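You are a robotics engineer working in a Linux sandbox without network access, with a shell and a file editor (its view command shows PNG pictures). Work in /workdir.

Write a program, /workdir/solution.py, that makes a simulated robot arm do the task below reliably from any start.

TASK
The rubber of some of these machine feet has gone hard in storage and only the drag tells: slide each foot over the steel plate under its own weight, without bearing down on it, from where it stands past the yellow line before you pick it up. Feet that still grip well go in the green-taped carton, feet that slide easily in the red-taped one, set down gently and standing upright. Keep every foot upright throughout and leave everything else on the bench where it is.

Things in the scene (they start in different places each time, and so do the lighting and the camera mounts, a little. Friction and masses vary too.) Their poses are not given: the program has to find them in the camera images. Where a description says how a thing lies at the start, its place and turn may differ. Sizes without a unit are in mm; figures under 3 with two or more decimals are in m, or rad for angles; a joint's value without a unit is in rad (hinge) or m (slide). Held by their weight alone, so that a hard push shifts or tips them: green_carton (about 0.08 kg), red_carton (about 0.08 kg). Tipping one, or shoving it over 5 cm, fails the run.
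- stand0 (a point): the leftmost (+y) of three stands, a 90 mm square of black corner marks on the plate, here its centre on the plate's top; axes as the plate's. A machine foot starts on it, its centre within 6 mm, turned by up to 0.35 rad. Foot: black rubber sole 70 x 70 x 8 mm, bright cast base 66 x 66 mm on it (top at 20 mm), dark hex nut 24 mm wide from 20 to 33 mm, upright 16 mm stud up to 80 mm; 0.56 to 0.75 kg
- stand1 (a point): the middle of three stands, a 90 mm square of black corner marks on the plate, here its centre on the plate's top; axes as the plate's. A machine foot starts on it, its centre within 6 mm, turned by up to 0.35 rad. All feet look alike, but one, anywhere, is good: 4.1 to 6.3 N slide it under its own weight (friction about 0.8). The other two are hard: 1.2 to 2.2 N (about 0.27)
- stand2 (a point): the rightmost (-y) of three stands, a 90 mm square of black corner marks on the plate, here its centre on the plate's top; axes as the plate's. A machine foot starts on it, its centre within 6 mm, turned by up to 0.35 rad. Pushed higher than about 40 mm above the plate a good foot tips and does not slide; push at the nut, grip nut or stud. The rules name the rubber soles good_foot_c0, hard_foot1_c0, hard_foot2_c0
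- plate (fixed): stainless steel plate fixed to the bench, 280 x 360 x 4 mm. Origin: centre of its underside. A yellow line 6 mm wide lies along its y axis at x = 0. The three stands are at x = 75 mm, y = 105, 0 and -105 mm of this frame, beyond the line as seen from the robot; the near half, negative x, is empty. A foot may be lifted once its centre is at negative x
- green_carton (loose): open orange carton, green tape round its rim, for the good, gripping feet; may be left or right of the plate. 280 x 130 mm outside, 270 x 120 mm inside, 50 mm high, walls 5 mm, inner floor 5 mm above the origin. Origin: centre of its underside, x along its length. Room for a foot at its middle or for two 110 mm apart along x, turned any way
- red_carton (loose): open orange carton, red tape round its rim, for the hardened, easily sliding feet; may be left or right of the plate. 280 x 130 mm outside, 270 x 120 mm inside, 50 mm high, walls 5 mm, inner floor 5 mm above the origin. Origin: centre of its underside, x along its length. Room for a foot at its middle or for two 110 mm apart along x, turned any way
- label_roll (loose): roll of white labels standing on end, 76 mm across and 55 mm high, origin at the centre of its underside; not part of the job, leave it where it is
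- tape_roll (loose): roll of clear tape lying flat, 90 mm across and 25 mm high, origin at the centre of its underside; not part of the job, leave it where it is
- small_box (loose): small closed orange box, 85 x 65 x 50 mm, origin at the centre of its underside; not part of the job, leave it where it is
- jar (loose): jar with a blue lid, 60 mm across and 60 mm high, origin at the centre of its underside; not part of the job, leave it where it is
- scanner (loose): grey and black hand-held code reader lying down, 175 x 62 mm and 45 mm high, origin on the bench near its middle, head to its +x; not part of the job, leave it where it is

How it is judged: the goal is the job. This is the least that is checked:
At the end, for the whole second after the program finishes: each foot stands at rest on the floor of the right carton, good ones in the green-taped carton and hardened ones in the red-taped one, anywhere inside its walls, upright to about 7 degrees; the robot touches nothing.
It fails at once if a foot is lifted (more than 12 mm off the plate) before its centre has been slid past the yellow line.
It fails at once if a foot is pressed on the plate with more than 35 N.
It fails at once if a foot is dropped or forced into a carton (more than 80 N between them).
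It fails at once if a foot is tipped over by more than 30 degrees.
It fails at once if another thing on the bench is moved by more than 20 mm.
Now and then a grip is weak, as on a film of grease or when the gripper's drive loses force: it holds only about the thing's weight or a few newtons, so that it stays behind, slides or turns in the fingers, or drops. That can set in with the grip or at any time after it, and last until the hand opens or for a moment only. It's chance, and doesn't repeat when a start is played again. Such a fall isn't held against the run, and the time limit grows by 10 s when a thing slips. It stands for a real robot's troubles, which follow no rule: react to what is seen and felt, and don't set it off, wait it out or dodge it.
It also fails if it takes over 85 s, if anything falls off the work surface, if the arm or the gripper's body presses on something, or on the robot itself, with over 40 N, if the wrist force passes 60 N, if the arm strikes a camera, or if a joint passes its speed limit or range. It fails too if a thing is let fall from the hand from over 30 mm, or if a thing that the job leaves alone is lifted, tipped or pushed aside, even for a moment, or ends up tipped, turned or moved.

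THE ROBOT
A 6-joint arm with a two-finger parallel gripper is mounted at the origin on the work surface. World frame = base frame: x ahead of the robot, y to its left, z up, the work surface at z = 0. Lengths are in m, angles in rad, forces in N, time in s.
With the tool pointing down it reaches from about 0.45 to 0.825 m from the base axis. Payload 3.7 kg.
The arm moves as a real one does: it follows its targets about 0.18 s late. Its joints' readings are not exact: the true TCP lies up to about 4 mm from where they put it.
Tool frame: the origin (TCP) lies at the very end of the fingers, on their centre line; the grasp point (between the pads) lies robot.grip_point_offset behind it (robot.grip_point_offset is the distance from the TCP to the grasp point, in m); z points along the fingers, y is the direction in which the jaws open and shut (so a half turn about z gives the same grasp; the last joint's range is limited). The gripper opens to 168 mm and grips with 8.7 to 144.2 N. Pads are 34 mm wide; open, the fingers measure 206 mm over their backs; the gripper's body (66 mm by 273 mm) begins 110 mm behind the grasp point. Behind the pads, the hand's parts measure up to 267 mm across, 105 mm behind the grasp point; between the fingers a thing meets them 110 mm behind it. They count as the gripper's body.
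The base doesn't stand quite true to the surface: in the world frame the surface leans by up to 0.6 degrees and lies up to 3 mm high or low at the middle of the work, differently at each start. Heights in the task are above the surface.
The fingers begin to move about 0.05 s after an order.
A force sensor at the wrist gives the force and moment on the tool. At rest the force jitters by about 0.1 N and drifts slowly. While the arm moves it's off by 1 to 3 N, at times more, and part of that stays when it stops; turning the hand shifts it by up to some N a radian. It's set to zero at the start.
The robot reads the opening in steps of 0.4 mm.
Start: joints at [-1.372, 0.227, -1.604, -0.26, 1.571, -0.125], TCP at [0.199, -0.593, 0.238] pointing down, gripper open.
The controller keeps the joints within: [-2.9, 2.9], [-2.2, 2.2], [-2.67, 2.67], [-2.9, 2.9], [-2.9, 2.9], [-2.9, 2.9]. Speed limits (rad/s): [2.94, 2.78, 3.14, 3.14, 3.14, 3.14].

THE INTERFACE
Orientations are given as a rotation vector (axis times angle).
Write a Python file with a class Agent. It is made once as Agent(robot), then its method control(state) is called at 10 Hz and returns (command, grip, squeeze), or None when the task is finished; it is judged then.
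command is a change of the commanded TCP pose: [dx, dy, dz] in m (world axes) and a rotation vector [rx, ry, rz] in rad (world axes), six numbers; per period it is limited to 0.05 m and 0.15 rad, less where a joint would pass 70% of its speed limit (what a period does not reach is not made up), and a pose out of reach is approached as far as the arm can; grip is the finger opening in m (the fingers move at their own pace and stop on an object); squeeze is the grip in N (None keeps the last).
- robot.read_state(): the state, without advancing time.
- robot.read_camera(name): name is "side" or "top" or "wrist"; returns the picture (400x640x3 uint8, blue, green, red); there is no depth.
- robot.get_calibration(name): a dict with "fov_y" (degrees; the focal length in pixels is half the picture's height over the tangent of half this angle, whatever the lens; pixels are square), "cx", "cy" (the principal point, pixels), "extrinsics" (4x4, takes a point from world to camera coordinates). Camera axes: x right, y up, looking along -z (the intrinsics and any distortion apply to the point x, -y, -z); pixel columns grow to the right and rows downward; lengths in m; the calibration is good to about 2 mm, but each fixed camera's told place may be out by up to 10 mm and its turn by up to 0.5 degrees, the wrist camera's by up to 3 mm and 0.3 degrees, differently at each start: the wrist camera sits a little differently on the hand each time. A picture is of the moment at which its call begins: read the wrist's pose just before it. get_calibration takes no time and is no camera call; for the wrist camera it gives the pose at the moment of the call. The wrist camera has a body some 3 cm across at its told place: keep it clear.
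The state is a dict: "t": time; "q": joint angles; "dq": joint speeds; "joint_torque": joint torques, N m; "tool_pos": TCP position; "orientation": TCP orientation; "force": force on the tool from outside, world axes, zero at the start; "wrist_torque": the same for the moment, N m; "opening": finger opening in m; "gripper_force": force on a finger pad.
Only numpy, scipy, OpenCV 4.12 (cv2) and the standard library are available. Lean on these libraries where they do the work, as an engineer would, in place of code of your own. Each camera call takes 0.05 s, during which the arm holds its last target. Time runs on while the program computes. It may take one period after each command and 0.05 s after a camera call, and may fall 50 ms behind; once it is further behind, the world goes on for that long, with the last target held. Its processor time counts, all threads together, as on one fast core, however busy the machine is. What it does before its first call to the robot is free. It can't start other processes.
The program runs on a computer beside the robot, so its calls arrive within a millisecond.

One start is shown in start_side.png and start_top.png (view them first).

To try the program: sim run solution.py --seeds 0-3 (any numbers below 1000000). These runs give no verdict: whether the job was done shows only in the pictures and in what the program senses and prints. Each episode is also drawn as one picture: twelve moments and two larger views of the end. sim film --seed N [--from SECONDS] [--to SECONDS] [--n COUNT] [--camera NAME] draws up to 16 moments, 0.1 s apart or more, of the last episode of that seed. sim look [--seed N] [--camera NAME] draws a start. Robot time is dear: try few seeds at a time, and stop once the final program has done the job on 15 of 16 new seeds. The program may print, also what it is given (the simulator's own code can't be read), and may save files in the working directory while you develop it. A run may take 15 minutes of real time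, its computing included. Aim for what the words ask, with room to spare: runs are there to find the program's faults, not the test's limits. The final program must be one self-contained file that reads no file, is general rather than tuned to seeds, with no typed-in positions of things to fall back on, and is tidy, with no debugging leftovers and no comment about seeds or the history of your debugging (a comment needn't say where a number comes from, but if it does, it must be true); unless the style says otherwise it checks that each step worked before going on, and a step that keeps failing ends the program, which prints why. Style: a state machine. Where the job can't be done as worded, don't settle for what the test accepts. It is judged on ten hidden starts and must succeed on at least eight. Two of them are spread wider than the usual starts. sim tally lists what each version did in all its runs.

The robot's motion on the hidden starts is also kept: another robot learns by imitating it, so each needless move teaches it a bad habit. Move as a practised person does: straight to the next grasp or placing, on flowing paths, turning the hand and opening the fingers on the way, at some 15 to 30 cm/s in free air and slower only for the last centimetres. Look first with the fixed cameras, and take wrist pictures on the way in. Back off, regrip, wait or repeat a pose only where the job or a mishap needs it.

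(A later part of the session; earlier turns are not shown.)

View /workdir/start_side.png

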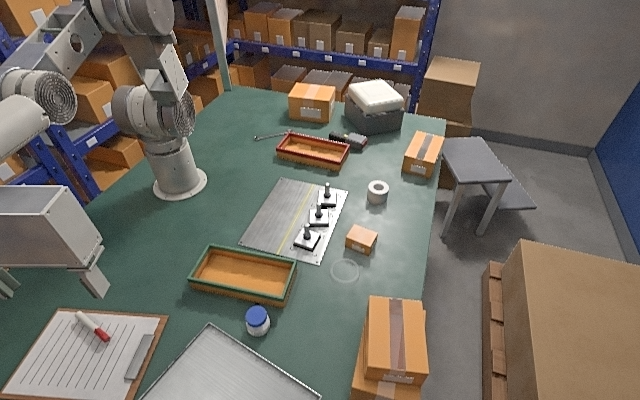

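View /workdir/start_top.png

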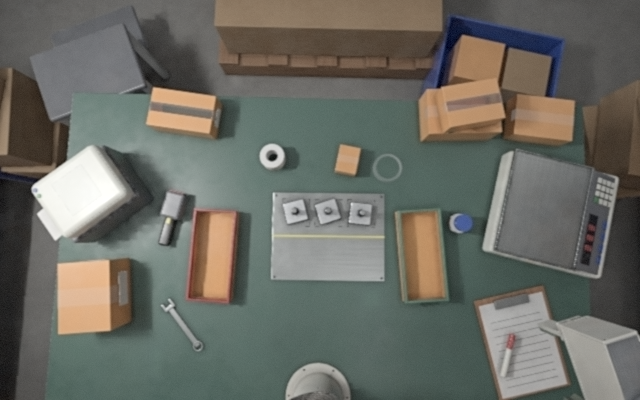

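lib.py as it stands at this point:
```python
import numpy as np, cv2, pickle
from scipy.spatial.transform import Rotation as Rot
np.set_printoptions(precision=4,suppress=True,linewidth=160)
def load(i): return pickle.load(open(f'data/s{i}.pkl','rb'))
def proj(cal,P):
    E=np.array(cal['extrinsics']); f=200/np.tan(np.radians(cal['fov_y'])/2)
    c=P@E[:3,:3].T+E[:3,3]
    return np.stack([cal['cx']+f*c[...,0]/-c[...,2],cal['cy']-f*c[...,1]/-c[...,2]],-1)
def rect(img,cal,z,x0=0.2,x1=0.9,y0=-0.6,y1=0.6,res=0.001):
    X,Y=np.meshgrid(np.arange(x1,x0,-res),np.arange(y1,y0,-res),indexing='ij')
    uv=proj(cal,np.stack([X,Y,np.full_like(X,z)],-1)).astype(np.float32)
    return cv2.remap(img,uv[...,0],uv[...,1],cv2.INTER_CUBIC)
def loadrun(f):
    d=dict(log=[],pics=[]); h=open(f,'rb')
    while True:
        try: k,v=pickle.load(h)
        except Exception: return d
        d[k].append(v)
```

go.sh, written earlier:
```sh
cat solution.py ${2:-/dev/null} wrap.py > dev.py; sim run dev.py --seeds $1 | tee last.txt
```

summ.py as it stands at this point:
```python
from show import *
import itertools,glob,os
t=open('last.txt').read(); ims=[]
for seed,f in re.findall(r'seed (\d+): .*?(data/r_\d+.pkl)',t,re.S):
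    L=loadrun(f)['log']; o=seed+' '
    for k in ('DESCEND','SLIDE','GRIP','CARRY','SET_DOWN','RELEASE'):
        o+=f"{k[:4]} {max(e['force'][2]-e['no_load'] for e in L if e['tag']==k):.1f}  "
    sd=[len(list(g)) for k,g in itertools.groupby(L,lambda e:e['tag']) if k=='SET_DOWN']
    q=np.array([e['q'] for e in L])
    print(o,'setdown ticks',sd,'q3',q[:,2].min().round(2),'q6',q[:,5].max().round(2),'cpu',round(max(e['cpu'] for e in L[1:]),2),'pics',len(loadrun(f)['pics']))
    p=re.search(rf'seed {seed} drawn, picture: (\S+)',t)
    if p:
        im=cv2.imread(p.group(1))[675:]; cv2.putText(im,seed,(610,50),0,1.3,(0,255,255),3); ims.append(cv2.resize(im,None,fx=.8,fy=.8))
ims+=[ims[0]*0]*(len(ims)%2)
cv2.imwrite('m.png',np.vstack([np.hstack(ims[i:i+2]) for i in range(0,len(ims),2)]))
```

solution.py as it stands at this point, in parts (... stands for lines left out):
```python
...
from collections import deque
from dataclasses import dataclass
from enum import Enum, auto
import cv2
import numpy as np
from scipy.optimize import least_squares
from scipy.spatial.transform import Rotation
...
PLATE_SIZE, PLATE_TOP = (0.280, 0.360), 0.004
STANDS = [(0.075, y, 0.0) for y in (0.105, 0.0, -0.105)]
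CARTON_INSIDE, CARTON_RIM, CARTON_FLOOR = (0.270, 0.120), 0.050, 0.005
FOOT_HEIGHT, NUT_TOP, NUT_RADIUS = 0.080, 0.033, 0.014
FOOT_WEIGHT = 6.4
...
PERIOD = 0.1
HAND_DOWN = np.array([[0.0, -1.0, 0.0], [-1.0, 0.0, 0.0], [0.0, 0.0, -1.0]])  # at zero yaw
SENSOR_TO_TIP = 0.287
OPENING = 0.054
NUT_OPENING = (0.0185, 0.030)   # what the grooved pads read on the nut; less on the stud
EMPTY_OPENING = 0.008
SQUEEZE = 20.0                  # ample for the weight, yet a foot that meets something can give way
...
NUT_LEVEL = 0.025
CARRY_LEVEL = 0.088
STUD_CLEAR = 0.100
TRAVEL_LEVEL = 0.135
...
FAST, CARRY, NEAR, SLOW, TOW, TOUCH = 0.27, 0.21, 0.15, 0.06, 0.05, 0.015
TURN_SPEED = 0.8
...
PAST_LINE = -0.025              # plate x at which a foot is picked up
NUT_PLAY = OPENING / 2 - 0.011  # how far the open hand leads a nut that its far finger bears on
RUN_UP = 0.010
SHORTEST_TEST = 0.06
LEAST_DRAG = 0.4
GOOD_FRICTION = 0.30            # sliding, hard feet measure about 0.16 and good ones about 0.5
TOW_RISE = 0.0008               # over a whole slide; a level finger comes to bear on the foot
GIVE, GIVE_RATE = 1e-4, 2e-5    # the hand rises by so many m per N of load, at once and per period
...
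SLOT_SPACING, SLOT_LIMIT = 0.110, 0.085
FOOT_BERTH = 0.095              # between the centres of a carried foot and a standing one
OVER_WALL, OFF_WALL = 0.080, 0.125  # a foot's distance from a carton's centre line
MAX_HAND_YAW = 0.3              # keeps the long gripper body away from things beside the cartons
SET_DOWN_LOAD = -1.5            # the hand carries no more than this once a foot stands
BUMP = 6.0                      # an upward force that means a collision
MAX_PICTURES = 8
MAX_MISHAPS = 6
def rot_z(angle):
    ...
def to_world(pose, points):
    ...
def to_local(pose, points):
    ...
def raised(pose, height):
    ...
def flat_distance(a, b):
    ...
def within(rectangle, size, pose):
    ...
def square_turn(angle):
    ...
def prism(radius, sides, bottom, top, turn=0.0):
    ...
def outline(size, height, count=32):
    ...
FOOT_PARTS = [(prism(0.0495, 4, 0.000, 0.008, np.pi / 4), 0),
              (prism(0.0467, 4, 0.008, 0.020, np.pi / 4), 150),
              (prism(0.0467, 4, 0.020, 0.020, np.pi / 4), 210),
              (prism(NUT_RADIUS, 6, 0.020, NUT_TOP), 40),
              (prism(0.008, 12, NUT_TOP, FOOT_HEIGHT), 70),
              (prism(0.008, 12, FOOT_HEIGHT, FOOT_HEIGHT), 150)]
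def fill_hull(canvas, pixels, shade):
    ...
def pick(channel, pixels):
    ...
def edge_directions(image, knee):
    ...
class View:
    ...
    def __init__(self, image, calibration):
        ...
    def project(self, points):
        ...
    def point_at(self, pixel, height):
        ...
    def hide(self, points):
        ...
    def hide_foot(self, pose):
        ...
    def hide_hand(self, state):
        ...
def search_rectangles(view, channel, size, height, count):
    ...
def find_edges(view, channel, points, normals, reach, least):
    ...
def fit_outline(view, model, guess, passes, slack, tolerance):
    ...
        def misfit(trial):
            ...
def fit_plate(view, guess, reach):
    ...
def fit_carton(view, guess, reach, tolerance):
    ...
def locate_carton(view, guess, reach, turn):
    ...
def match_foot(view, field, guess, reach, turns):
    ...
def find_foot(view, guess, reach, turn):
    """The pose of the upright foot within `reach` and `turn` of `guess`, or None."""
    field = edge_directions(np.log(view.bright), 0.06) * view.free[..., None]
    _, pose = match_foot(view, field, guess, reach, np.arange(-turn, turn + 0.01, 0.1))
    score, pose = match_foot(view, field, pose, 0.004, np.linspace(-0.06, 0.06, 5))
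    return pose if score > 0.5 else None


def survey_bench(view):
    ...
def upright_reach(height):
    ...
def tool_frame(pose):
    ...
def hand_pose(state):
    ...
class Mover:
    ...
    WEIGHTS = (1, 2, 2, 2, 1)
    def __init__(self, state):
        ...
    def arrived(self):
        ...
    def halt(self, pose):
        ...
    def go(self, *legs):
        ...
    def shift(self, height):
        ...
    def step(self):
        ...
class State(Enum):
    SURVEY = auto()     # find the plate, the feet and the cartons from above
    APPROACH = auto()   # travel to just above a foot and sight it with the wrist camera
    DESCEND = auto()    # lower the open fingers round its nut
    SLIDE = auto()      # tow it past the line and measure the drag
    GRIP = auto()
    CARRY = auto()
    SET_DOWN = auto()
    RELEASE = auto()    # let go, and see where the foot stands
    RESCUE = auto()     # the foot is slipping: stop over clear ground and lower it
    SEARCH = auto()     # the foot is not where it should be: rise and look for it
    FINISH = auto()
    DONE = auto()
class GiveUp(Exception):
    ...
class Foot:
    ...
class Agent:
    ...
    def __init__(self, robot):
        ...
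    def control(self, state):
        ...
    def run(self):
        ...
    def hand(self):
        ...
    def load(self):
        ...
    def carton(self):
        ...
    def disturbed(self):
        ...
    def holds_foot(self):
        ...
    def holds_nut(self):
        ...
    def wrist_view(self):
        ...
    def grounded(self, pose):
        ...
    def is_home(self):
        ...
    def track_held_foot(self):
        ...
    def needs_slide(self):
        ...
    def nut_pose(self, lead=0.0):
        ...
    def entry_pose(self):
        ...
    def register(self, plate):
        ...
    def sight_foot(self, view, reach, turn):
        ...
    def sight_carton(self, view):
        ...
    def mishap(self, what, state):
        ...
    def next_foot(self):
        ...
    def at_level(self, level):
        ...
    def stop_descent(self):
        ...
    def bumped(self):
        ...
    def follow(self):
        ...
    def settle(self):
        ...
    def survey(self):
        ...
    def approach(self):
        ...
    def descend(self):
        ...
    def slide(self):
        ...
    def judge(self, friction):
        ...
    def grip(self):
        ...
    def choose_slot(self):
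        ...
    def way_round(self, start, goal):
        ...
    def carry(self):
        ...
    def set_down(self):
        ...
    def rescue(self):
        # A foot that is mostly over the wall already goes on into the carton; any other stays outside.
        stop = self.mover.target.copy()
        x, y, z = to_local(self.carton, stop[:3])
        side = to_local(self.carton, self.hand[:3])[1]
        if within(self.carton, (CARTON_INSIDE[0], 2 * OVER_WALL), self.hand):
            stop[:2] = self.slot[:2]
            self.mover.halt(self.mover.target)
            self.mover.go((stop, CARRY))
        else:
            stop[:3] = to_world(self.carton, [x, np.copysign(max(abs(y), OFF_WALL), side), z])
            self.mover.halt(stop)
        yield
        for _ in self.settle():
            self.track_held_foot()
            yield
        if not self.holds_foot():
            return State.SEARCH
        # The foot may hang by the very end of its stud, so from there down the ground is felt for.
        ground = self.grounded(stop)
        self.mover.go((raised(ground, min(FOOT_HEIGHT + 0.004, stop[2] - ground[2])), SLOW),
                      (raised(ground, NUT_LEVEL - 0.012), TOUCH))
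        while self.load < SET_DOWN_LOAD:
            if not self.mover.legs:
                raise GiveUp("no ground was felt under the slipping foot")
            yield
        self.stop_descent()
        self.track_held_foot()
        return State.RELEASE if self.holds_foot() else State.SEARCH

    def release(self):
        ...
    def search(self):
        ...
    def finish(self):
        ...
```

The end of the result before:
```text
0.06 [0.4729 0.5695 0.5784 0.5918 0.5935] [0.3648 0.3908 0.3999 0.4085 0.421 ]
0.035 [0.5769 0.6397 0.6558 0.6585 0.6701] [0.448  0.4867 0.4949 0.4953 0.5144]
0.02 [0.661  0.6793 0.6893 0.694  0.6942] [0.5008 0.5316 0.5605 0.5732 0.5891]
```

```bash
cd /workdir; python3 - <<'E'
s=open('solution.py').read()
s=s.replace('''    return pose if score > 0.5 else None''','''    # The wider the search, the better the chance matches in it.
    return pose if score > np.interp(reach, [0.01, 0.06], [0.4, 0.5]) else None''')
open('solution.py','w').write(s)
E
cat > inj3.py <<'E'
_done={}
def inject(s,st,out):
    n=sum(f.placed for f in s.feet)
    if n: return None
    if s.foot is None or s.foot.colour is None: return out
    side=abs(to_local(s.carton,s.hand[:3])[1])
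    if s.state.name in('CARRY','SET_DOWN') and side<0.115 and n not in _done: _done[n]=1; print('INJECT',n,st['t'],side); return out[0],0.0245,out[2]
    return out
E
sh go.sh 2-5 inj3.py | grep -v "data/r\|printed\|drawn"; python3 summ.py 2>&1 | tail -1
```

```text
seed 2: ran (13.6 s, 0.35 s of it while the program computed)
  peaks (forces smoothed over 0.04 s; joint_speed as a share of its limit): {'wrist_N': 7.98, 'joint_speed': 0.21}
    Drag 0.9 N with +0.3 N of finger load, friction 0.14: red carton
    INJECT 0 8.9333 0.1030833470815876
    9.0 s: the foot is slipping on the way
    Stopped in SEARCH: the foot is not standing upright anywhere near where it was lost
seed 3: ran (12.67 s, 0.28 s of it while the program computed)
  peaks (forces smoothed over 0.04 s; joint_speed as a share of its limit): {'wrist_N': 8.65, 'joint_speed': 0.21}
    Drag 1.1 N with -0.8 N of finger load, friction 0.19: red carton
    INJECT 0 7.325 0.09661323174309193
    7.4 s: the foot is slipping on the way
seed 4: ran (12.77 s, 0.33 s of it while the program computed)
  peaks (forces smoothed over 0.04 s; joint_speed as a share of its limit): {'wrist_N': 8.1, 'joint_speed': 0.25}
    Drag 0.9 N with +0.2 N of finger load, friction 0.13: red carton
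    INJECT 0 8.1083 0.10378516952696785
    8.2 s: the foot is slipping on the way
    Stopped in SEARCH: the foot is not standing upright anywhere near where it was lost
seed 5: ran (14.82 s, 0.38 s of it while the program computed)
  peaks (forces smoothed over 0.04 s; joint_speed as a share of its limit): {'wrist_N': 7.96, 'joint_speed': 0.2}
    Drag 3.6 N with +0.5 N of finger load, friction 0.53: green carton
    6.8 s: the foot is slipping on the way
    INJECT 0 10.3083 0.10882276760934484
    10.4 s: the foot is slipping on the way
    Stopped in SEARCH: the foot is not standing upright anywhere near where it was lost
4 run
ValueError: max() iterable argument is empty
```

```bash
cd /workdir; python3 - <<'E'
import re,cv2,numpy as np
t=open('last.txt').read()
ims=[cv2.resize(cv2.imread(p)[675:],None,fx=.8,fy=.8) for p in re.findall(r'picture: (\S+)',t)]
cv2.imwrite('m.png',np.vstack([np.hstack(ims[i:i+2]) for i in range(0,len(ims),2)]))
E
sim film --seed 4 --from 8.0 --to 9.5 --n 16 --camera wrist
```

View /workdir/m.png

```text
picture: /workdir/pics/part_2_4.png
```

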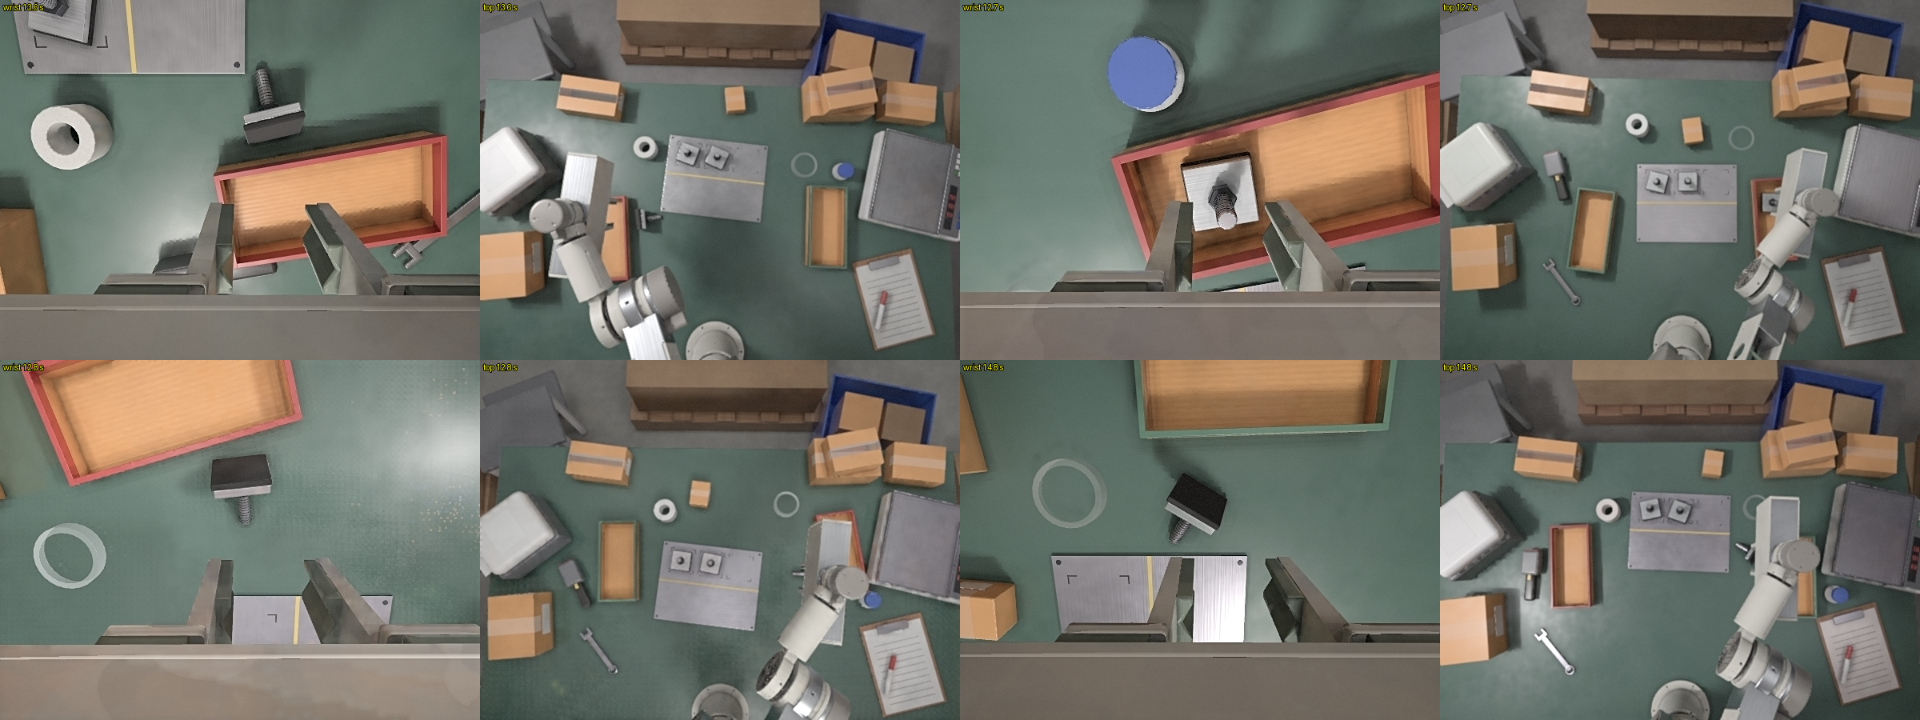

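```bash
cd /workdir; awk 'length>120{print FILENAME": "FNR": "length}' solution.py; python3 - <<'E'
import re
s=open('solution.py').read()
for n in set(re.findall(r'\b[A-Z][A-Z_]{2,}\b',s))|set(re.findall(r'def (\w+)',s)):
    if len(re.findall(rf'\b{n}\b',s))<2: print('once:',n)
E
sed -n '62,335p;604,760p' solution.py
```

```text
solution.py: 673: 125
once: control
once: carry
once: rescue
once: TCP
once: INTER_LINEAR
once: INTER_AREA
once: set_down
once: release
once: MORPH_OPEN
once: descend
once: finish
once: approach

MAX_PICTURES = 8
MAX_MISHAPS = 6


# ---------------------------------------------------------------- geometry

def rot_z(angle):
    return Rotation.from_rotvec([0.0, 0.0, angle]).as_matrix()


def to_world(pose, points):
    return np.asarray(points, float) @ rot_z(pose[3]).T + pose[:3]


def to_local(pose, points):
    return (np.asarray(points, float) - pose[:3]) @ rot_z(pose[3])


def raised(pose, height):
    return pose + [0.0, 0.0, height, 0.0]


def flat_distance(a, b):
    return float(np.linalg.norm(a[:2] - b[:2]))


def within(rectangle, size, pose):
    return bool(np.all(np.abs(to_local(rectangle, pose[:3])[:2]) < np.divide(size, 2)))


def square_turn(angle):
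    """The smallest turn that leaves a square looking as if it were turned by `angle`."""
    return (angle + np.pi / 4) % (np.pi / 2) - np.pi / 4


def prism(radius, sides, bottom, top, turn=0.0):
    angles = turn + np.arange(sides) * 2 * np.pi / sides
    return np.array([(radius * np.cos(a), radius * np.sin(a), z) for z in (bottom, top) for a in angles])


def outline(size, height, count=32):
    """Points along the +x, +y, -x and -y sides of a rectangle, and their outward normals."""
    along = np.linspace(-0.45, 0.45, count)
    points, normals = [], []
    for sign in (1, -1):
        points += [(sign * size[0] / 2, k * size[1], height) for k in along]
        points += [(k * size[0], sign * size[1] / 2, height) for k in along]
        normals += [(sign, 0.0, 0.0)] * count + [(0.0, sign, 0.0)] * count
    return np.array(points), np.array(normals)


# ------------------------------------------------------------------ vision

# Sole, base, base top, nut, stud and stud top with their shades of grey, in drawing order.
FOOT_PARTS = [(prism(0.0495, 4, 0.000, 0.008, np.pi / 4), 0),
              (prism(0.0467, 4, 0.008, 0.020, np.pi / 4), 150),
              (prism(0.0467, 4, 0.020, 0.020, np.pi / 4), 210),
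              (prism(NUT_RADIUS, 6, 0.020, NUT_TOP), 40),
              (prism(0.008, 12, NUT_TOP, FOOT_HEIGHT), 70),
              (prism(0.008, 12, FOOT_HEIGHT, FOOT_HEIGHT), 150)]


def fill_hull(canvas, pixels, shade):
    hull = cv2.convexHull(np.round(pixels * 16).astype(np.int32))
    cv2.fillConvexPoly(canvas, hull, shade, cv2.LINE_8, 4)


def pick(channel, pixels):
    pixels = pixels.astype(np.float32)
    return cv2.remap(channel, pixels[..., 0], pixels[..., 1], cv2.INTER_LINEAR)


def edge_directions(image, knee):
    """The gradient, levelled off to unit length where it is steeper than `knee`."""
    image = cv2.GaussianBlur(image.astype(np.float32), (0, 0), 0.8)
    slope = np.dstack([cv2.Sobel(image, cv2.CV_32F, 1, 0), cv2.Sobel(image, cv2.CV_32F, 0, 1)]) / 8
    return slope / np.sqrt(slope[..., :1] ** 2 + slope[..., 1:] ** 2 + knee ** 2)


class View:
    """One picture, its calibration, and colour channels that shadows hardly change."""

    def __init__(self, image, calibration):
        extrinsics = np.array(calibration["extrinsics"], float)
        self.rotation = extrinsics[:3, :3]
        self.eye = -self.rotation.T @ extrinsics[:3, 3]
        self.focal = image.shape[0] / 2 / np.tan(np.radians(calibration["fov_y"]) / 2)
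        self.centre = np.array([calibration["cx"], calibration["cy"]])
        blue, green, red = cv2.split(image.astype(np.float32) + 8)
        self.bright = blue + green + red
        self.red = (red - green) / self.bright
        self.yellow = (green - blue) / self.bright
        self.free = np.ones_like(self.bright)

    def project(self, points):
        seen = (points - self.eye) @ self.rotation.T
        return self.centre + self.focal * seen[..., :2] * [1, -1] / -seen[..., 2:]

    def point_at(self, pixel, height):
        ray = np.append((pixel - self.centre) * [1, -1] / self.focal, -1) @ self.rotation
        return self.eye + ray * (height - self.eye[2]) / ray[2]

    def hide(self, points):
        """Leave the convex body with these corners out of all fits, if it is in front of the camera."""
        if np.all((self.eye - points) @ self.rotation[2] > 0.03):
            fill_hull(self.free, self.project(points), 0)

    def hide_foot(self, pose):
        self.hide(to_world(pose, prism(0.052, 4, 0.0, 0.020, np.pi / 4)))
        self.hide(to_world(pose, prism(0.012, 6, 0.020, FOOT_HEIGHT)))

    def hide_hand(self, state):
        gap = state["opening"] / 2
        finger = np.array([(x, gap + y, z) for x in (-0.020, 0.020)
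                           for y, z in ((-0.003, 0.003), (0.022, 0.003), (-0.003, -0.12), (0.035, -0.12))])
        body = np.array([(x, y, z) for x in (-0.036, 0.036) for y in (-0.14, 0.14) for z in (-0.118, -0.16)])
        for part in (finger, finger * [1, -1, 1], body):
            self.hide(state["tool_pos"] + Rotation.from_rotvec(state["orientation"]).apply(part))


def search_rectangles(view, channel, size, height, count):
    """Poses of the rectangles on the bench within whose four sides `channel` rises most."""
    step = 0.005
    xs, ys = np.meshgrid(np.arange(-0.6, 0.45, step), np.arange(-0.75, 0.75, step), indexing="ij")
    grid = np.dstack([xs, ys, np.zeros_like(xs)])
    nx, ny = (round(length / step / 2) for length in size)
    middle = view.point_at(view.centre, height)
    peaks = []
    for yaw in np.linspace(-0.5, 0.5, 21):
        points = to_world(np.append(middle, yaw), grid)
        flat = pick(channel, view.project(points))
        fall_x = cv2.blur(np.roll(flat, 2, 0) - np.roll(flat, -2, 0), (2 * ny - 3, 1))
        fall_y = cv2.blur(np.roll(flat, 2, 1) - np.roll(flat, -2, 1), (1, 2 * nx - 3))
        sides = np.array([np.roll(fall_x, -nx, 0), -np.roll(fall_x, nx, 0),
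                          np.roll(fall_y, -ny, 1), -np.roll(fall_y, ny, 1)])
        score = 3 * sides.min(0) + sides.mean(0)
        for _ in range(count):
            i, j = np.unravel_index(score.argmax(), score.shape)
            peaks.append((score[i, j], np.append(points[i, j], yaw)))
            score[max(i - nx, 0):i + nx, max(j - ny, 0):j + ny] = -np.inf
    found = []
    for _, pose in sorted(peaks, key=lambda peak: -peak[0]):
        if all(flat_distance(pose, other) > min(size) for other in found):
            found.append(pose)
    return found[:count]


def find_edges(view, channel, points, normals, reach, least):
    """Where `channel` falls most along each normal, within `reach` pixels and by more than `least`."""
    pixels = view.project(points)
    along = view.project(points + 0.001 * np.cross(normals, [0, 0, 1])) - pixels
    along /= np.linalg.norm(along, axis=1, keepdims=True)
    across = along[:, ::-1] * [1, -1]
    across *= np.sign(((view.project(points + 0.001 * normals) - pixels) * across).sum(1, keepdims=True))
    offsets = np.arange(-reach, reach + 0.1, 0.25)
    lines = pixels[:, None] + offsets[:, None] * across[:, None]
    smooth = cv2.GaussianBlur(channel, (0, 0), 0.8)
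    fall = pick(smooth, lines - 0.75 * across[:, None]) - pick(smooth, lines + 0.75 * across[:, None])
    edges = pixels + offsets[fall.argmax(1), None] * across
    usable = (pick(view.free, lines).min(1) > 0.99) & (fall.max(1) > least)
    return edges, across, usable


def fit_outline(view, model, guess, passes, slack, tolerance):
    """Fit a rectangle's pose to the picture in `passes` of (channel, reach in pixels, least fall).

    `slack` says how far each coordinate may be expected to lie from `guess`.  Returns the
    pose and, for each side, the share of its length seen within `tolerance` pixels of it.
    """
    points, normals = model
    pose = guess
    for channel, reach, least in passes:
        edges, across, usable = find_edges(view, channel, to_world(pose, points), normals @ rot_z(pose[3]).T,
                                           reach, least)

        def misfit(trial):
            return ((view.project(to_world(trial, points)) - edges) * across).sum(1) * usable

        pose = least_squares(lambda trial: np.append(misfit(trial), (trial - guess) / slack), pose,
                             loss="soft_l1", f_scale=0.3, x_scale=[1, 1, 1, 10], max_nfev=15).x
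    return pose, (usable & (np.abs(misfit(pose)) < tolerance)).reshape(4, -1).mean(1)


def fit_plate(view, guess, reach):
    passes = [(view.red, reach, 0.002), (view.red, 4, 0.002), (view.bright, 2.5, 3.0)]
    return fit_outline(view, outline(PLATE_SIZE, 0.0), guess, passes, np.array([0.02, 0.02, 0.01, 0.05]), 1.5)


def fit_carton(view, guess, reach, tolerance):
    inside = np.minimum(view.yellow, 0.08)
    passes = [(inside, reach, 0.005), (inside, 4, 0.005)]
    slack = np.array([0.01, 0.01, 1e-5, 0.02])
    return fit_outline(view, outline(CARTON_INSIDE, CARTON_RIM), guess, passes, slack, tolerance)


def locate_carton(view, guess, reach, turn):
    """The carton's pose in a wrist picture, within `reach` and `turn` of `guess`, or None."""
    step, rim, band = 0.002, 3, 10
    margin = round(reach / step)
    nx, ny = (round(length / step / 2) + rim for length in CARTON_INSIDE)
    pattern = np.full((2 * nx, 2 * ny), -2.0, np.float32)
    pattern[rim:-rim, rim:-rim] = 1.0
    pattern[rim + band:-rim - band, rim + band:-rim - band] = 0.0
    xs, ys = np.meshgrid(*(step * (np.arange(-n - margin, n + margin) + 0.5) for n in (nx, ny)), indexing="ij")
    grid = np.dstack([xs, ys, np.full_like(xs, CARTON_RIM)])
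    # Opening the picture removes the narrow orange strip that is the outside of the near wall.
    orange = np.where(view.free > 0, np.clip((view.yellow - 0.06) / 0.02, -1, 1), 1)
    orange = cv2.morphologyEx(orange, cv2.MORPH_OPEN, np.ones((17, 17), np.uint8)) * view.free
    matches = []
    for yaw in np.arange(-turn, turn + 0.01, 0.05):
        pose = guess + [0.0, 0.0, 0.0, yaw]
        flat = pick(orange, view.project(to_world(pose, grid)))
        _, score, _, (j, i) = cv2.minMaxLoc(cv2.matchTemplate(flat, pattern, cv2.TM_CCORR))
        matches.append((score, np.append(to_world(pose, [step * (i - margin), step * (j - margin), 0.0]), pose[3])))
    pose, seen = fit_carton(view, max(matches, key=lambda match: match[0])[1], 6, 4)
    return pose if max(seen[1], seen[3]) > 0.35 and max(seen[0], seen[2]) > 0.3 else None


def match_foot(view, field, guess, reach, turns):
    """Slide drawings of an upright foot, turned by `turns`, over the edge directions `field`."""
    base_top = guess[:3] + [0.0, 0.0, 0.020]
    pixel = view.project(base_top)
    scale = view.focal / np.linalg.norm(view.eye - base_top)
    half, margin = int(0.06 * scale), int(reach * scale) + 1
    size, corner = 2 * half + 1, np.round(pixel) - half
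    shift = np.column_stack([np.eye(2), margin - corner])
    window, free = (cv2.warpAffine(image, shift, (size + 2 * margin,) * 2) for image in (field, view.free))
    best = (-np.inf, guess)
    for turn in turns:
        pose = guess + [0.0, 0.0, 0.0, turn]
        canvas = np.full((3 * size, 3 * size), 170, np.uint8)
        for points, shade in FOOT_PARTS:
            fill_hull(canvas, 3 * (view.project(to_world(pose, points)) - corner) + 1, shade)
        drawing = edge_directions(cv2.resize(canvas, (size, size), interpolation=cv2.INTER_AREA), 25)
        ink = np.hypot(drawing[..., 0], drawing[..., 1])
        visible = np.maximum(cv2.matchTemplate(free, ink, cv2.TM_CCORR), 0.6 * ink.sum())
        _, score, _, at = cv2.minMaxLoc(cv2.matchTemplate(window, drawing, cv2.TM_CCORR) / visible)
        if score > best[0]:
            pose[:2] = view.point_at(pixel + at - margin, base_top[2])[:2]
            best = (score, pose)
    return best


def find_foot(view, guess, reach, turn):
    """The pose of the upright foot within `reach` and `turn` of `guess`, or None."""
    field = edge_directions(np.log(view.bright), 0.06) * view.free[..., None]
    _, pose = match_foot(view, field, guess, reach, np.arange(-turn, turn + 0.01, 0.1))
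    score, pose = match_foot(view, field, pose, 0.004, np.linspace(-0.06, 0.06, 5))
    # The wider the search, the better the chance matches in it.
    return pose if score > np.interp(reach, [0.01, 0.06], [0.4, 0.5]) else None


def survey_bench(view):
    """The plate, the cartons by colour and the feet in the top picture, or None."""
    plates = search_rectangles(view, -np.abs(view.red), PLATE_SIZE, PLATE_TOP, 3)
    plate, seen = max((fit_plate(view, guess, 5) for guess in plates), key=lambda fit: fit[1].mean())
    if seen.mean() < 0.7:
        return None
    bench = plate[2] - PLATE_TOP
    fits = [fit_carton(view, raised(guess, bench - guess[2]), 4, 1.5)
            for guess in search_rectangles(view, view.yellow, CARTON_INSIDE, CARTON_RIM, 4)]
    cartons = [pose for pose, seen in fits if seen.mean() > 0.55][:2]
    tape, _ = outline(np.add(CARTON_INSIDE, 0.008), CARTON_RIM)
    redness = [pick(view.red, view.project(to_world(pose, tape))[None]).mean() for pose in cartons]
    feet = [find_foot(view, np.append(to_world(plate, stand), plate[3]), 0.010, 0.4) for stand in STANDS]
    if len(cartons) < 2 or np.ptp(redness) < 0.03 or any(foot is None for foot in feet):
        return None
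    return plate, {"green": cartons[np.argmin(redness)], "red": cartons[np.argmax(redness)]}, feet


# ------------------------------------------------------------------ motion

def upright_reach(height):
        self.opening = OPENING
        gate = raised(self.entry_pose(), STUD_CLEAR - NUT_LEVEL)
        back = (self.mover.leader - gate) * [1, 1, 0, 0]
        brow = raised(gate + back * 0.05 / max(np.linalg.norm(back), 0.05), TRAVEL_LEVEL - STUD_CLEAR)
        self.mover.go((brow, FAST), (gate, NEAR))
        readings = []
        while self.mover.legs:
            yield
            readings.append(self.sensed["force"][2])
        if self.foot.colour is None:
            self.no_load = np.median(readings[-12:])
        for _ in range(MAX_PICTURES):
            view = self.wrist_view()
            if self.foot.colour is None:
                plate, seen = fit_plate(view, self.plate, 8 if self.registered else 28)
                if min(seen[0], seen[2]) > 0.08 and (self.registered or seen[3] > 0.4):
                    self.register(plate)
            if self.registered and self.sight_foot(view, 0.008, 0.1):
                return State.DESCEND
            yield
        if not self.registered:
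            raise GiveUp("the wrist camera does not show the plate's edges")
        return self.mishap("the foot is not where it was", State.SEARCH)

    def descend(self):
        entry = self.entry_pose()
        height = self.mover.leader[2] - entry[2]
        self.mover.go(*[(raised(entry, level), NEAR) for level in (0.065, 0.012) if level < height], (entry, SLOW))
        # A slide flows out of the descent, but fingers that closed while sinking would press the foot down.
        sliding = self.needs_slide()
        for _ in self.follow() if sliding else self.settle():
            yield
            if self.load > BUMP:
                return self.bumped()
        return State.SLIDE if sliding else State.GRIP

    def slide(self):
        start, pose = self.entry_pose(), self.foot.pose
        x, y, _ = to_local(self.plate, pose[:3])
        on_line = to_world(self.plate, [0.0, y, NUT_LEVEL])
        distance = x - np.clip(upright_reach(on_line[2]) - np.hypot(*on_line[:2]), PAST_LINE, PAST_LINE / 2)
        end = self.nut_pose(max(distance, SHORTEST_TEST) if self.foot.colour is None else distance)
        self.mover.go((raised(end, TOW_RISE), TOW))
        free_moments, samples = [], []
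        smoothed = 0.0
        while self.mover.legs or flat_distance(self.hand, end) > 0.005:
            moment = (self.sensed["wrist_torque"] @ rot_z(self.plate[3]))[1]
            travel = flat_distance(self.hand, start)
            if travel < RUN_UP / 2:
                free_moments.append(moment)
            else:
                # Finger friction would press the foot down or lift it, so the hand gives way.
                change = 0.5 * (np.clip(self.load, -2.0, 4.0) - smoothed)
                smoothed += change
                self.mover.shift(GIVE * change + GIVE_RATE * smoothed)
            if travel > RUN_UP + 0.012 and flat_distance(self.hand, end) > 0.010:
                samples.append((moment, self.load, self.sensed["gripper_force"]))
            if np.linalg.norm(self.sensed["force"]) > 3 * BUMP:
                return self.bumped()
            yield
        pose[:2] = (end[:3] + rot_z(self.plate[3])[:, 0] * NUT_PLAY)[:2]
        if self.foot.colour is None:
            # The moment is far steadier than the force while the arm moves.
            moment, load, pad_force = np.mean(samples, axis=0)
            drag = (np.median(free_moments) - moment) / SENSOR_TO_TIP
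            if pad_force < 0.05 and drag < LEAST_DRAG:
                return self.mishap("no drag was felt", State.SEARCH)
            friction = drag / (FOOT_WEIGHT + load)
            self.foot.colour = self.judge(friction)
            print(f"Drag {drag:.1f} N with {load:+.1f} N of finger load, friction {friction:.2f}: {self.foot.colour} carton")
        return State.GRIP

    def judge(self, friction):
        """The carton for this friction.  A close call is settled by there being just one good foot."""
        known = [foot.colour for foot in self.feet]
        colour = "green" if friction > GOOD_FRICTION else "red"
        implied = "red" if "green" in known else "green" if known.count("red") == 2 else colour
        if implied != colour and abs(friction - GOOD_FRICTION) > 0.25 * GOOD_FRICTION:
            raise GiveUp(f"a friction of {friction:.2f} does not fit one good foot and two hard ones")
        return implied

    def grip(self):
        self.opening = 0.0
        yield
        self.sight_foot(self.wrist_view(), 0.012, 0.3)
        before = np.inf
        while abs(before - self.sensed["opening"]) > 0.002:
            before = self.sensed["opening"]
            yield
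        self.foot.pose[:2] = self.hand[:2]
        self.held_turn = self.foot.pose[3] - self.hand[3]
        if not self.holds_nut():
            if EMPTY_OPENING < self.sensed["opening"] < NUT_OPENING[0]:
                self.foot.pose[2] -= 0.004
            return self.mishap("the grip on the nut is not firm", State.RELEASE)
        if self.needs_slide():
            return self.mishap("the foot is short of the line", State.RELEASE)
        return State.CARRY

    def choose_slot(self):
        """The hand's pose for standing the foot square in a free part of its carton."""
        taken = [to_local(self.carton, foot.pose[:3])[0] for foot in self.feet
                 if foot.placed and foot.colour == self.foot.colour]
        if taken:
            x = np.clip(taken[0] - np.copysign(SLOT_SPACING, taken[0]), -SLOT_LIMIT, SLOT_LIMIT)
        elif self.foot.colour == "red":
            x = np.copysign(SLOT_SPACING / 2, to_local(self.carton, self.foot.pose[:3])[0])
        else:
            x = 0.0
        yaw = np.clip(square_turn(self.carton[3] - self.held_turn), -MAX_HAND_YAW, MAX_HAND_YAW)
        return np.append(to_world(self.carton, [x, 0.0, CARTON_FLOOR + NUT_LEVEL]), yaw)

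    def way_round(self, start, goal):
        """The corner, if one is needed, that takes the carried foot round those still on their stands."""
        a, b = to_local(self.plate, [start[:3], goal[:3]])
        side = np.sign(b[1] - a[1])
        stands = [to_local(self.plate, foot.pose[:3]) for foot in self.feet if foot.colour is None]
        for x, y, _ in sorted(stands, key=lambda stand: -side * stand[1]):
            corner = [x - FOOT_BERTH, y + side * 0.03, b[2]]
            if min(a[1], b[1]) < corner[1] < max(a[1], b[1]):
                share = (corner[1] - a[1]) / (b[1] - a[1])
                if a[0] + share * (b[0] - a[0]) > corner[0]:
                    return [np.append(to_world(self.plate, corner), start[3] + share * (goal[3] - start[3]))]
        return []

    def carry(self):
        start = self.mover.leader
        self.slot = self.choose_slot()
        over = raised(self.slot, CARRY_LEVEL - NUT_LEVEL)
        way = self.way_round(start, over) + [over]
        # The climb slants towards the carton as far as leaves room to clear its wall.
        slant = np.clip(abs(to_local(self.carton, start[:3])[1]) - 0.15, 0.0, 0.06)
        top = start + (way[0] - start) * slant / max(flat_distance(start, way[0]), 0.06)
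        top[2] = over[2]
        climb = [(raised(start, 0.025), NEAR), (top, np.interp(slant, [0.0, 0.06], [NEAR, CARRY]))]
        self.mover.go(*climb, *[(pose, CARRY) for pose in way])
        pictures = 0
        while pictures < MAX_PICTURES:
            yield
            if not self.holds_nut():
                return self.mishap("the foot is slipping on the way", State.RESCUE)
            self.track_held_foot()
            if not self.mover.legs:
                pictures += 1
                if self.sight_carton(self.wrist_view()):
                    self.slot = self.choose_slot()
                    return State.SET_DOWN
        if self.disturbed:
            raise GiveUp("the wrist camera does not show the carton, which may have been moved")
        print("The wrist camera does not show the carton; going by the top camera.")
        return State.SET_DOWN

    def set_down(self):
        slot = self.slot
        self.mover.go((raised(slot, 0.055), NEAR), (raised(slot, 0.016), NEAR), (raised(slot, 0.008), 0.04),
                      (raised(slot, -0.014), TOUCH))
        while self.mover.legs:
```

```bash
cd /workdir; python3 - <<'E'
s=open('solution.py').read()
s=s.replace('''        while self.mover.legs or flat_distance(self.hand, end) > 0.005:
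            moment''','''        for _ in self.settle():
            if not self.mover.legs and flat_distance(self.hand, end) < 0.005:
                break
            moment''')
s=s.replace('''    passes = [(view.red, reach, 0.002), (view.red, 4, 0.002), (view.bright, 2.5, 3.0)]
    return fit_outline(view, outline(PLATE_SIZE, 0.0), guess, passes, np.array([0.02, 0.02, 0.01, 0.05]), 1.5)
''','''    """Find the plate's edges by colour, then sharpen the fit by brightness where the light allows."""
    model, slack = outline(PLATE_SIZE, 0.0), np.array([0.02, 0.02, 0.01, 0.05])
    rough, rough_seen = fit_outline(view, model, guess, [(view.red, reach, 0.002), (view.red, 4, 0.002)], slack, 1.5)
    sharp, sharp_seen = fit_outline(view, model, rough, [(view.bright, 2.5, 3.0)], slack, 1.5)
    return (sharp, sharp_seen) if np.all(sharp_seen >= 0.6 * rough_seen) else (rough, rough_seen)
''')
s=s.replace('''            print(f"Drag {drag:.1f} N with {load:+.1f} N of finger load, friction {friction:.2f}: {self.foot.colour} carton")''','''            print(f"Drag {drag:.1f} N, finger load {load:+.1f} N, friction {friction:.2f}: {self.foot.colour} carton")''')
s=s.replace('''        on_line = to_world(self.plate, [0.0, y, NUT_LEVEL])
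''','''        # Near the base the slide ends sooner, so that the hand need lean less.
        on_line = to_world(self.plate, [0.0, y, NUT_LEVEL])
''')
s=s.replace('''        gate = raised(self.entry_pose(), STUD''','''        # The path slopes down from the brow to the gate, which is passed only once the foot is seen.
        gate = raised(self.entry_pose(), STUD''')
s=s.replace('''def fit_carton(view, guess, reach, tolerance):
''','''def fit_carton(view, guess, reach, tolerance):
    """Fit the rim, at its known height, to where the orange inside ends."""
''')
open('solution.py','w').write(s)
E
awk 'length>120' solution.py; python3 - <<'E'
from lib import *
import solution as S
print(sum(S.survey_bench(S.View(*load(i)['top'])) is not None for i in range(40)))
E
cat > ends.py <<'E'
import re,cv2,numpy as np
t=open('last.txt').read(); ims=[]
for seed,p in re.findall(r'seed (\d+) drawn, picture: (\S+)',t):
    im=cv2.imread(p)[675:]; cv2.putText(im,seed,(610,50),0,1.3,(0,255,255),3); ims.append(cv2.resize(im,None,fx=.8,fy=.8))
print(len(ims)); ims+=[ims[0]*0]*(len(ims)%2)
cv2.imwrite('m.png',np.vstack([np.hstack(ims[i:i+2]) for i in range(0,len(ims),2)]))
E
sim run solution.py --seeds 200-207 | tee last.txt | grep -v "printed\|drawn"; python3 ends.py
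```

View /workdir/m.png

```text
40
seed 200: ran (33.23 s, 0.28 s of it while the program computed)
  peaks (forces smoothed over 0.04 s; joint_speed as a share of its limit): {'wrist_N': 15.94, 'joint_speed': 0.25}
    Drag 2.6 N, finger load -0.6 N, friction 0.44: green carton
    Drag 1.1 N, finger load -0.8 N, friction 0.19: red carton
    15.6 s: the foot is slipping on the way
    Drag 0.9 N, finger load -0.3 N, friction 0.14: red carton
    All three feet stand in their cartons.
seed 201: ran (29.82 s, 0.28 s of it while the program computed)
  peaks (forces smoothed over 0.04 s; joint_speed as a share of its limit): {'wrist_N': 25.89, 'joint_speed': 0.28}
    Drag 0.6 N, finger load +0.2 N, friction 0.09: red carton
    Drag 1.0 N, finger load -0.3 N, friction 0.16: red carton
    Drag 2.3 N, finger load -0.4 N, friction 0.39: green carton
    All three feet stand in their cartons.
seed 202: ran (29.27 s, 0.28 s of it while the program computed)
  peaks (forces smoothed over 0.04 s; joint_speed as a share of its limit): {'wrist_N': 19.35, 'joint_speed': 0.29}
    Drag 3.3 N, finger load +0.8 N, friction 0.46: green carton
    Drag 0.7 N, finger load +0.1 N, friction 0.11: red carton
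    Drag 1.2 N, finger load +0.4 N, friction 0.18: red carton
    All three feet stand in their cartons.
seed 203: ran (30.03 s, 0.28 s of it while the program computed)
  peaks (forces smoothed over 0.04 s; joint_speed as a share of its limit): {'wrist_N': 20.46, 'joint_speed': 0.28}
    Drag 3.3 N, finger load -0.0 N, friction 0.51: green carton
    Drag 1.0 N, finger load +0.3 N, friction 0.15: red carton
    Drag 0.9 N, finger load -0.5 N, friction 0.15: red carton
    All three feet stand in their cartons.
seed 204: ran (33.62 s, 0.27 s of it while the program computed)
  peaks (forces smoothed over 0.04 s; joint_speed as a share of its limit): {'wrist_N': 15.42, 'joint_speed': 0.24}
    Drag 1.0 N, finger load +0.2 N, friction 0.15: red carton
    Drag 1.0 N, finger load +0.8 N, friction 0.14: red carton
    15.9 s: the foot is slipping on the way
    Drag 3.6 N, finger load +0.3 N, friction 0.53: green carton
    All three feet stand in their cartons.
seed 205: ran (31.81 s, 0.26 s of it while the program computed)
  peaks (forces smoothed over 0.04 s; joint_speed as a share of its limit): {'wrist_N': 14.11, 'joint_speed': 0.26}
    Drag 0.9 N, finger load -0.2 N, friction 0.14: red carton
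    6.4 s: the foot is slipping on the way
    Drag 1.0 N, finger load +0.0 N, friction 0.15: red carton
    Drag 3.4 N, finger load -0.4 N, friction 0.57: green carton
    All three feet stand in their cartons.
seed 206: ran (31.22 s, 0.27 s of it while the program computed)
  peaks (forces smoothed over 0.04 s; joint_speed as a share of its limit): {'wrist_N': 21.41, 'joint_speed': 0.3}
    Drag 0.9 N, finger load -0.1 N, friction 0.15: red carton
    Drag 1.2 N, finger load -0.4 N, friction 0.19: red carton
    Drag 3.0 N, finger load -0.7 N, friction 0.53: green carton
    All three feet stand in their cartons.
seed 207: ran (32.02 s, 0.28 s of it while the program computed)
  peaks (forces smoothed over 0.04 s; joint_speed as a share of its limit): {'wrist_N': 20.42, 'joint_speed': 0.28}
    Drag 1.1 N, finger load +0.2 N, friction 0.16: red carton
    6.6 s: the foot is slipping on the way
    Drag 1.3 N, finger load +0.9 N, friction 0.18: red carton
    Drag 4.6 N, finger load +1.6 N, friction 0.57: green carton
    All three feet stand in their cartons.
8 run
8
```

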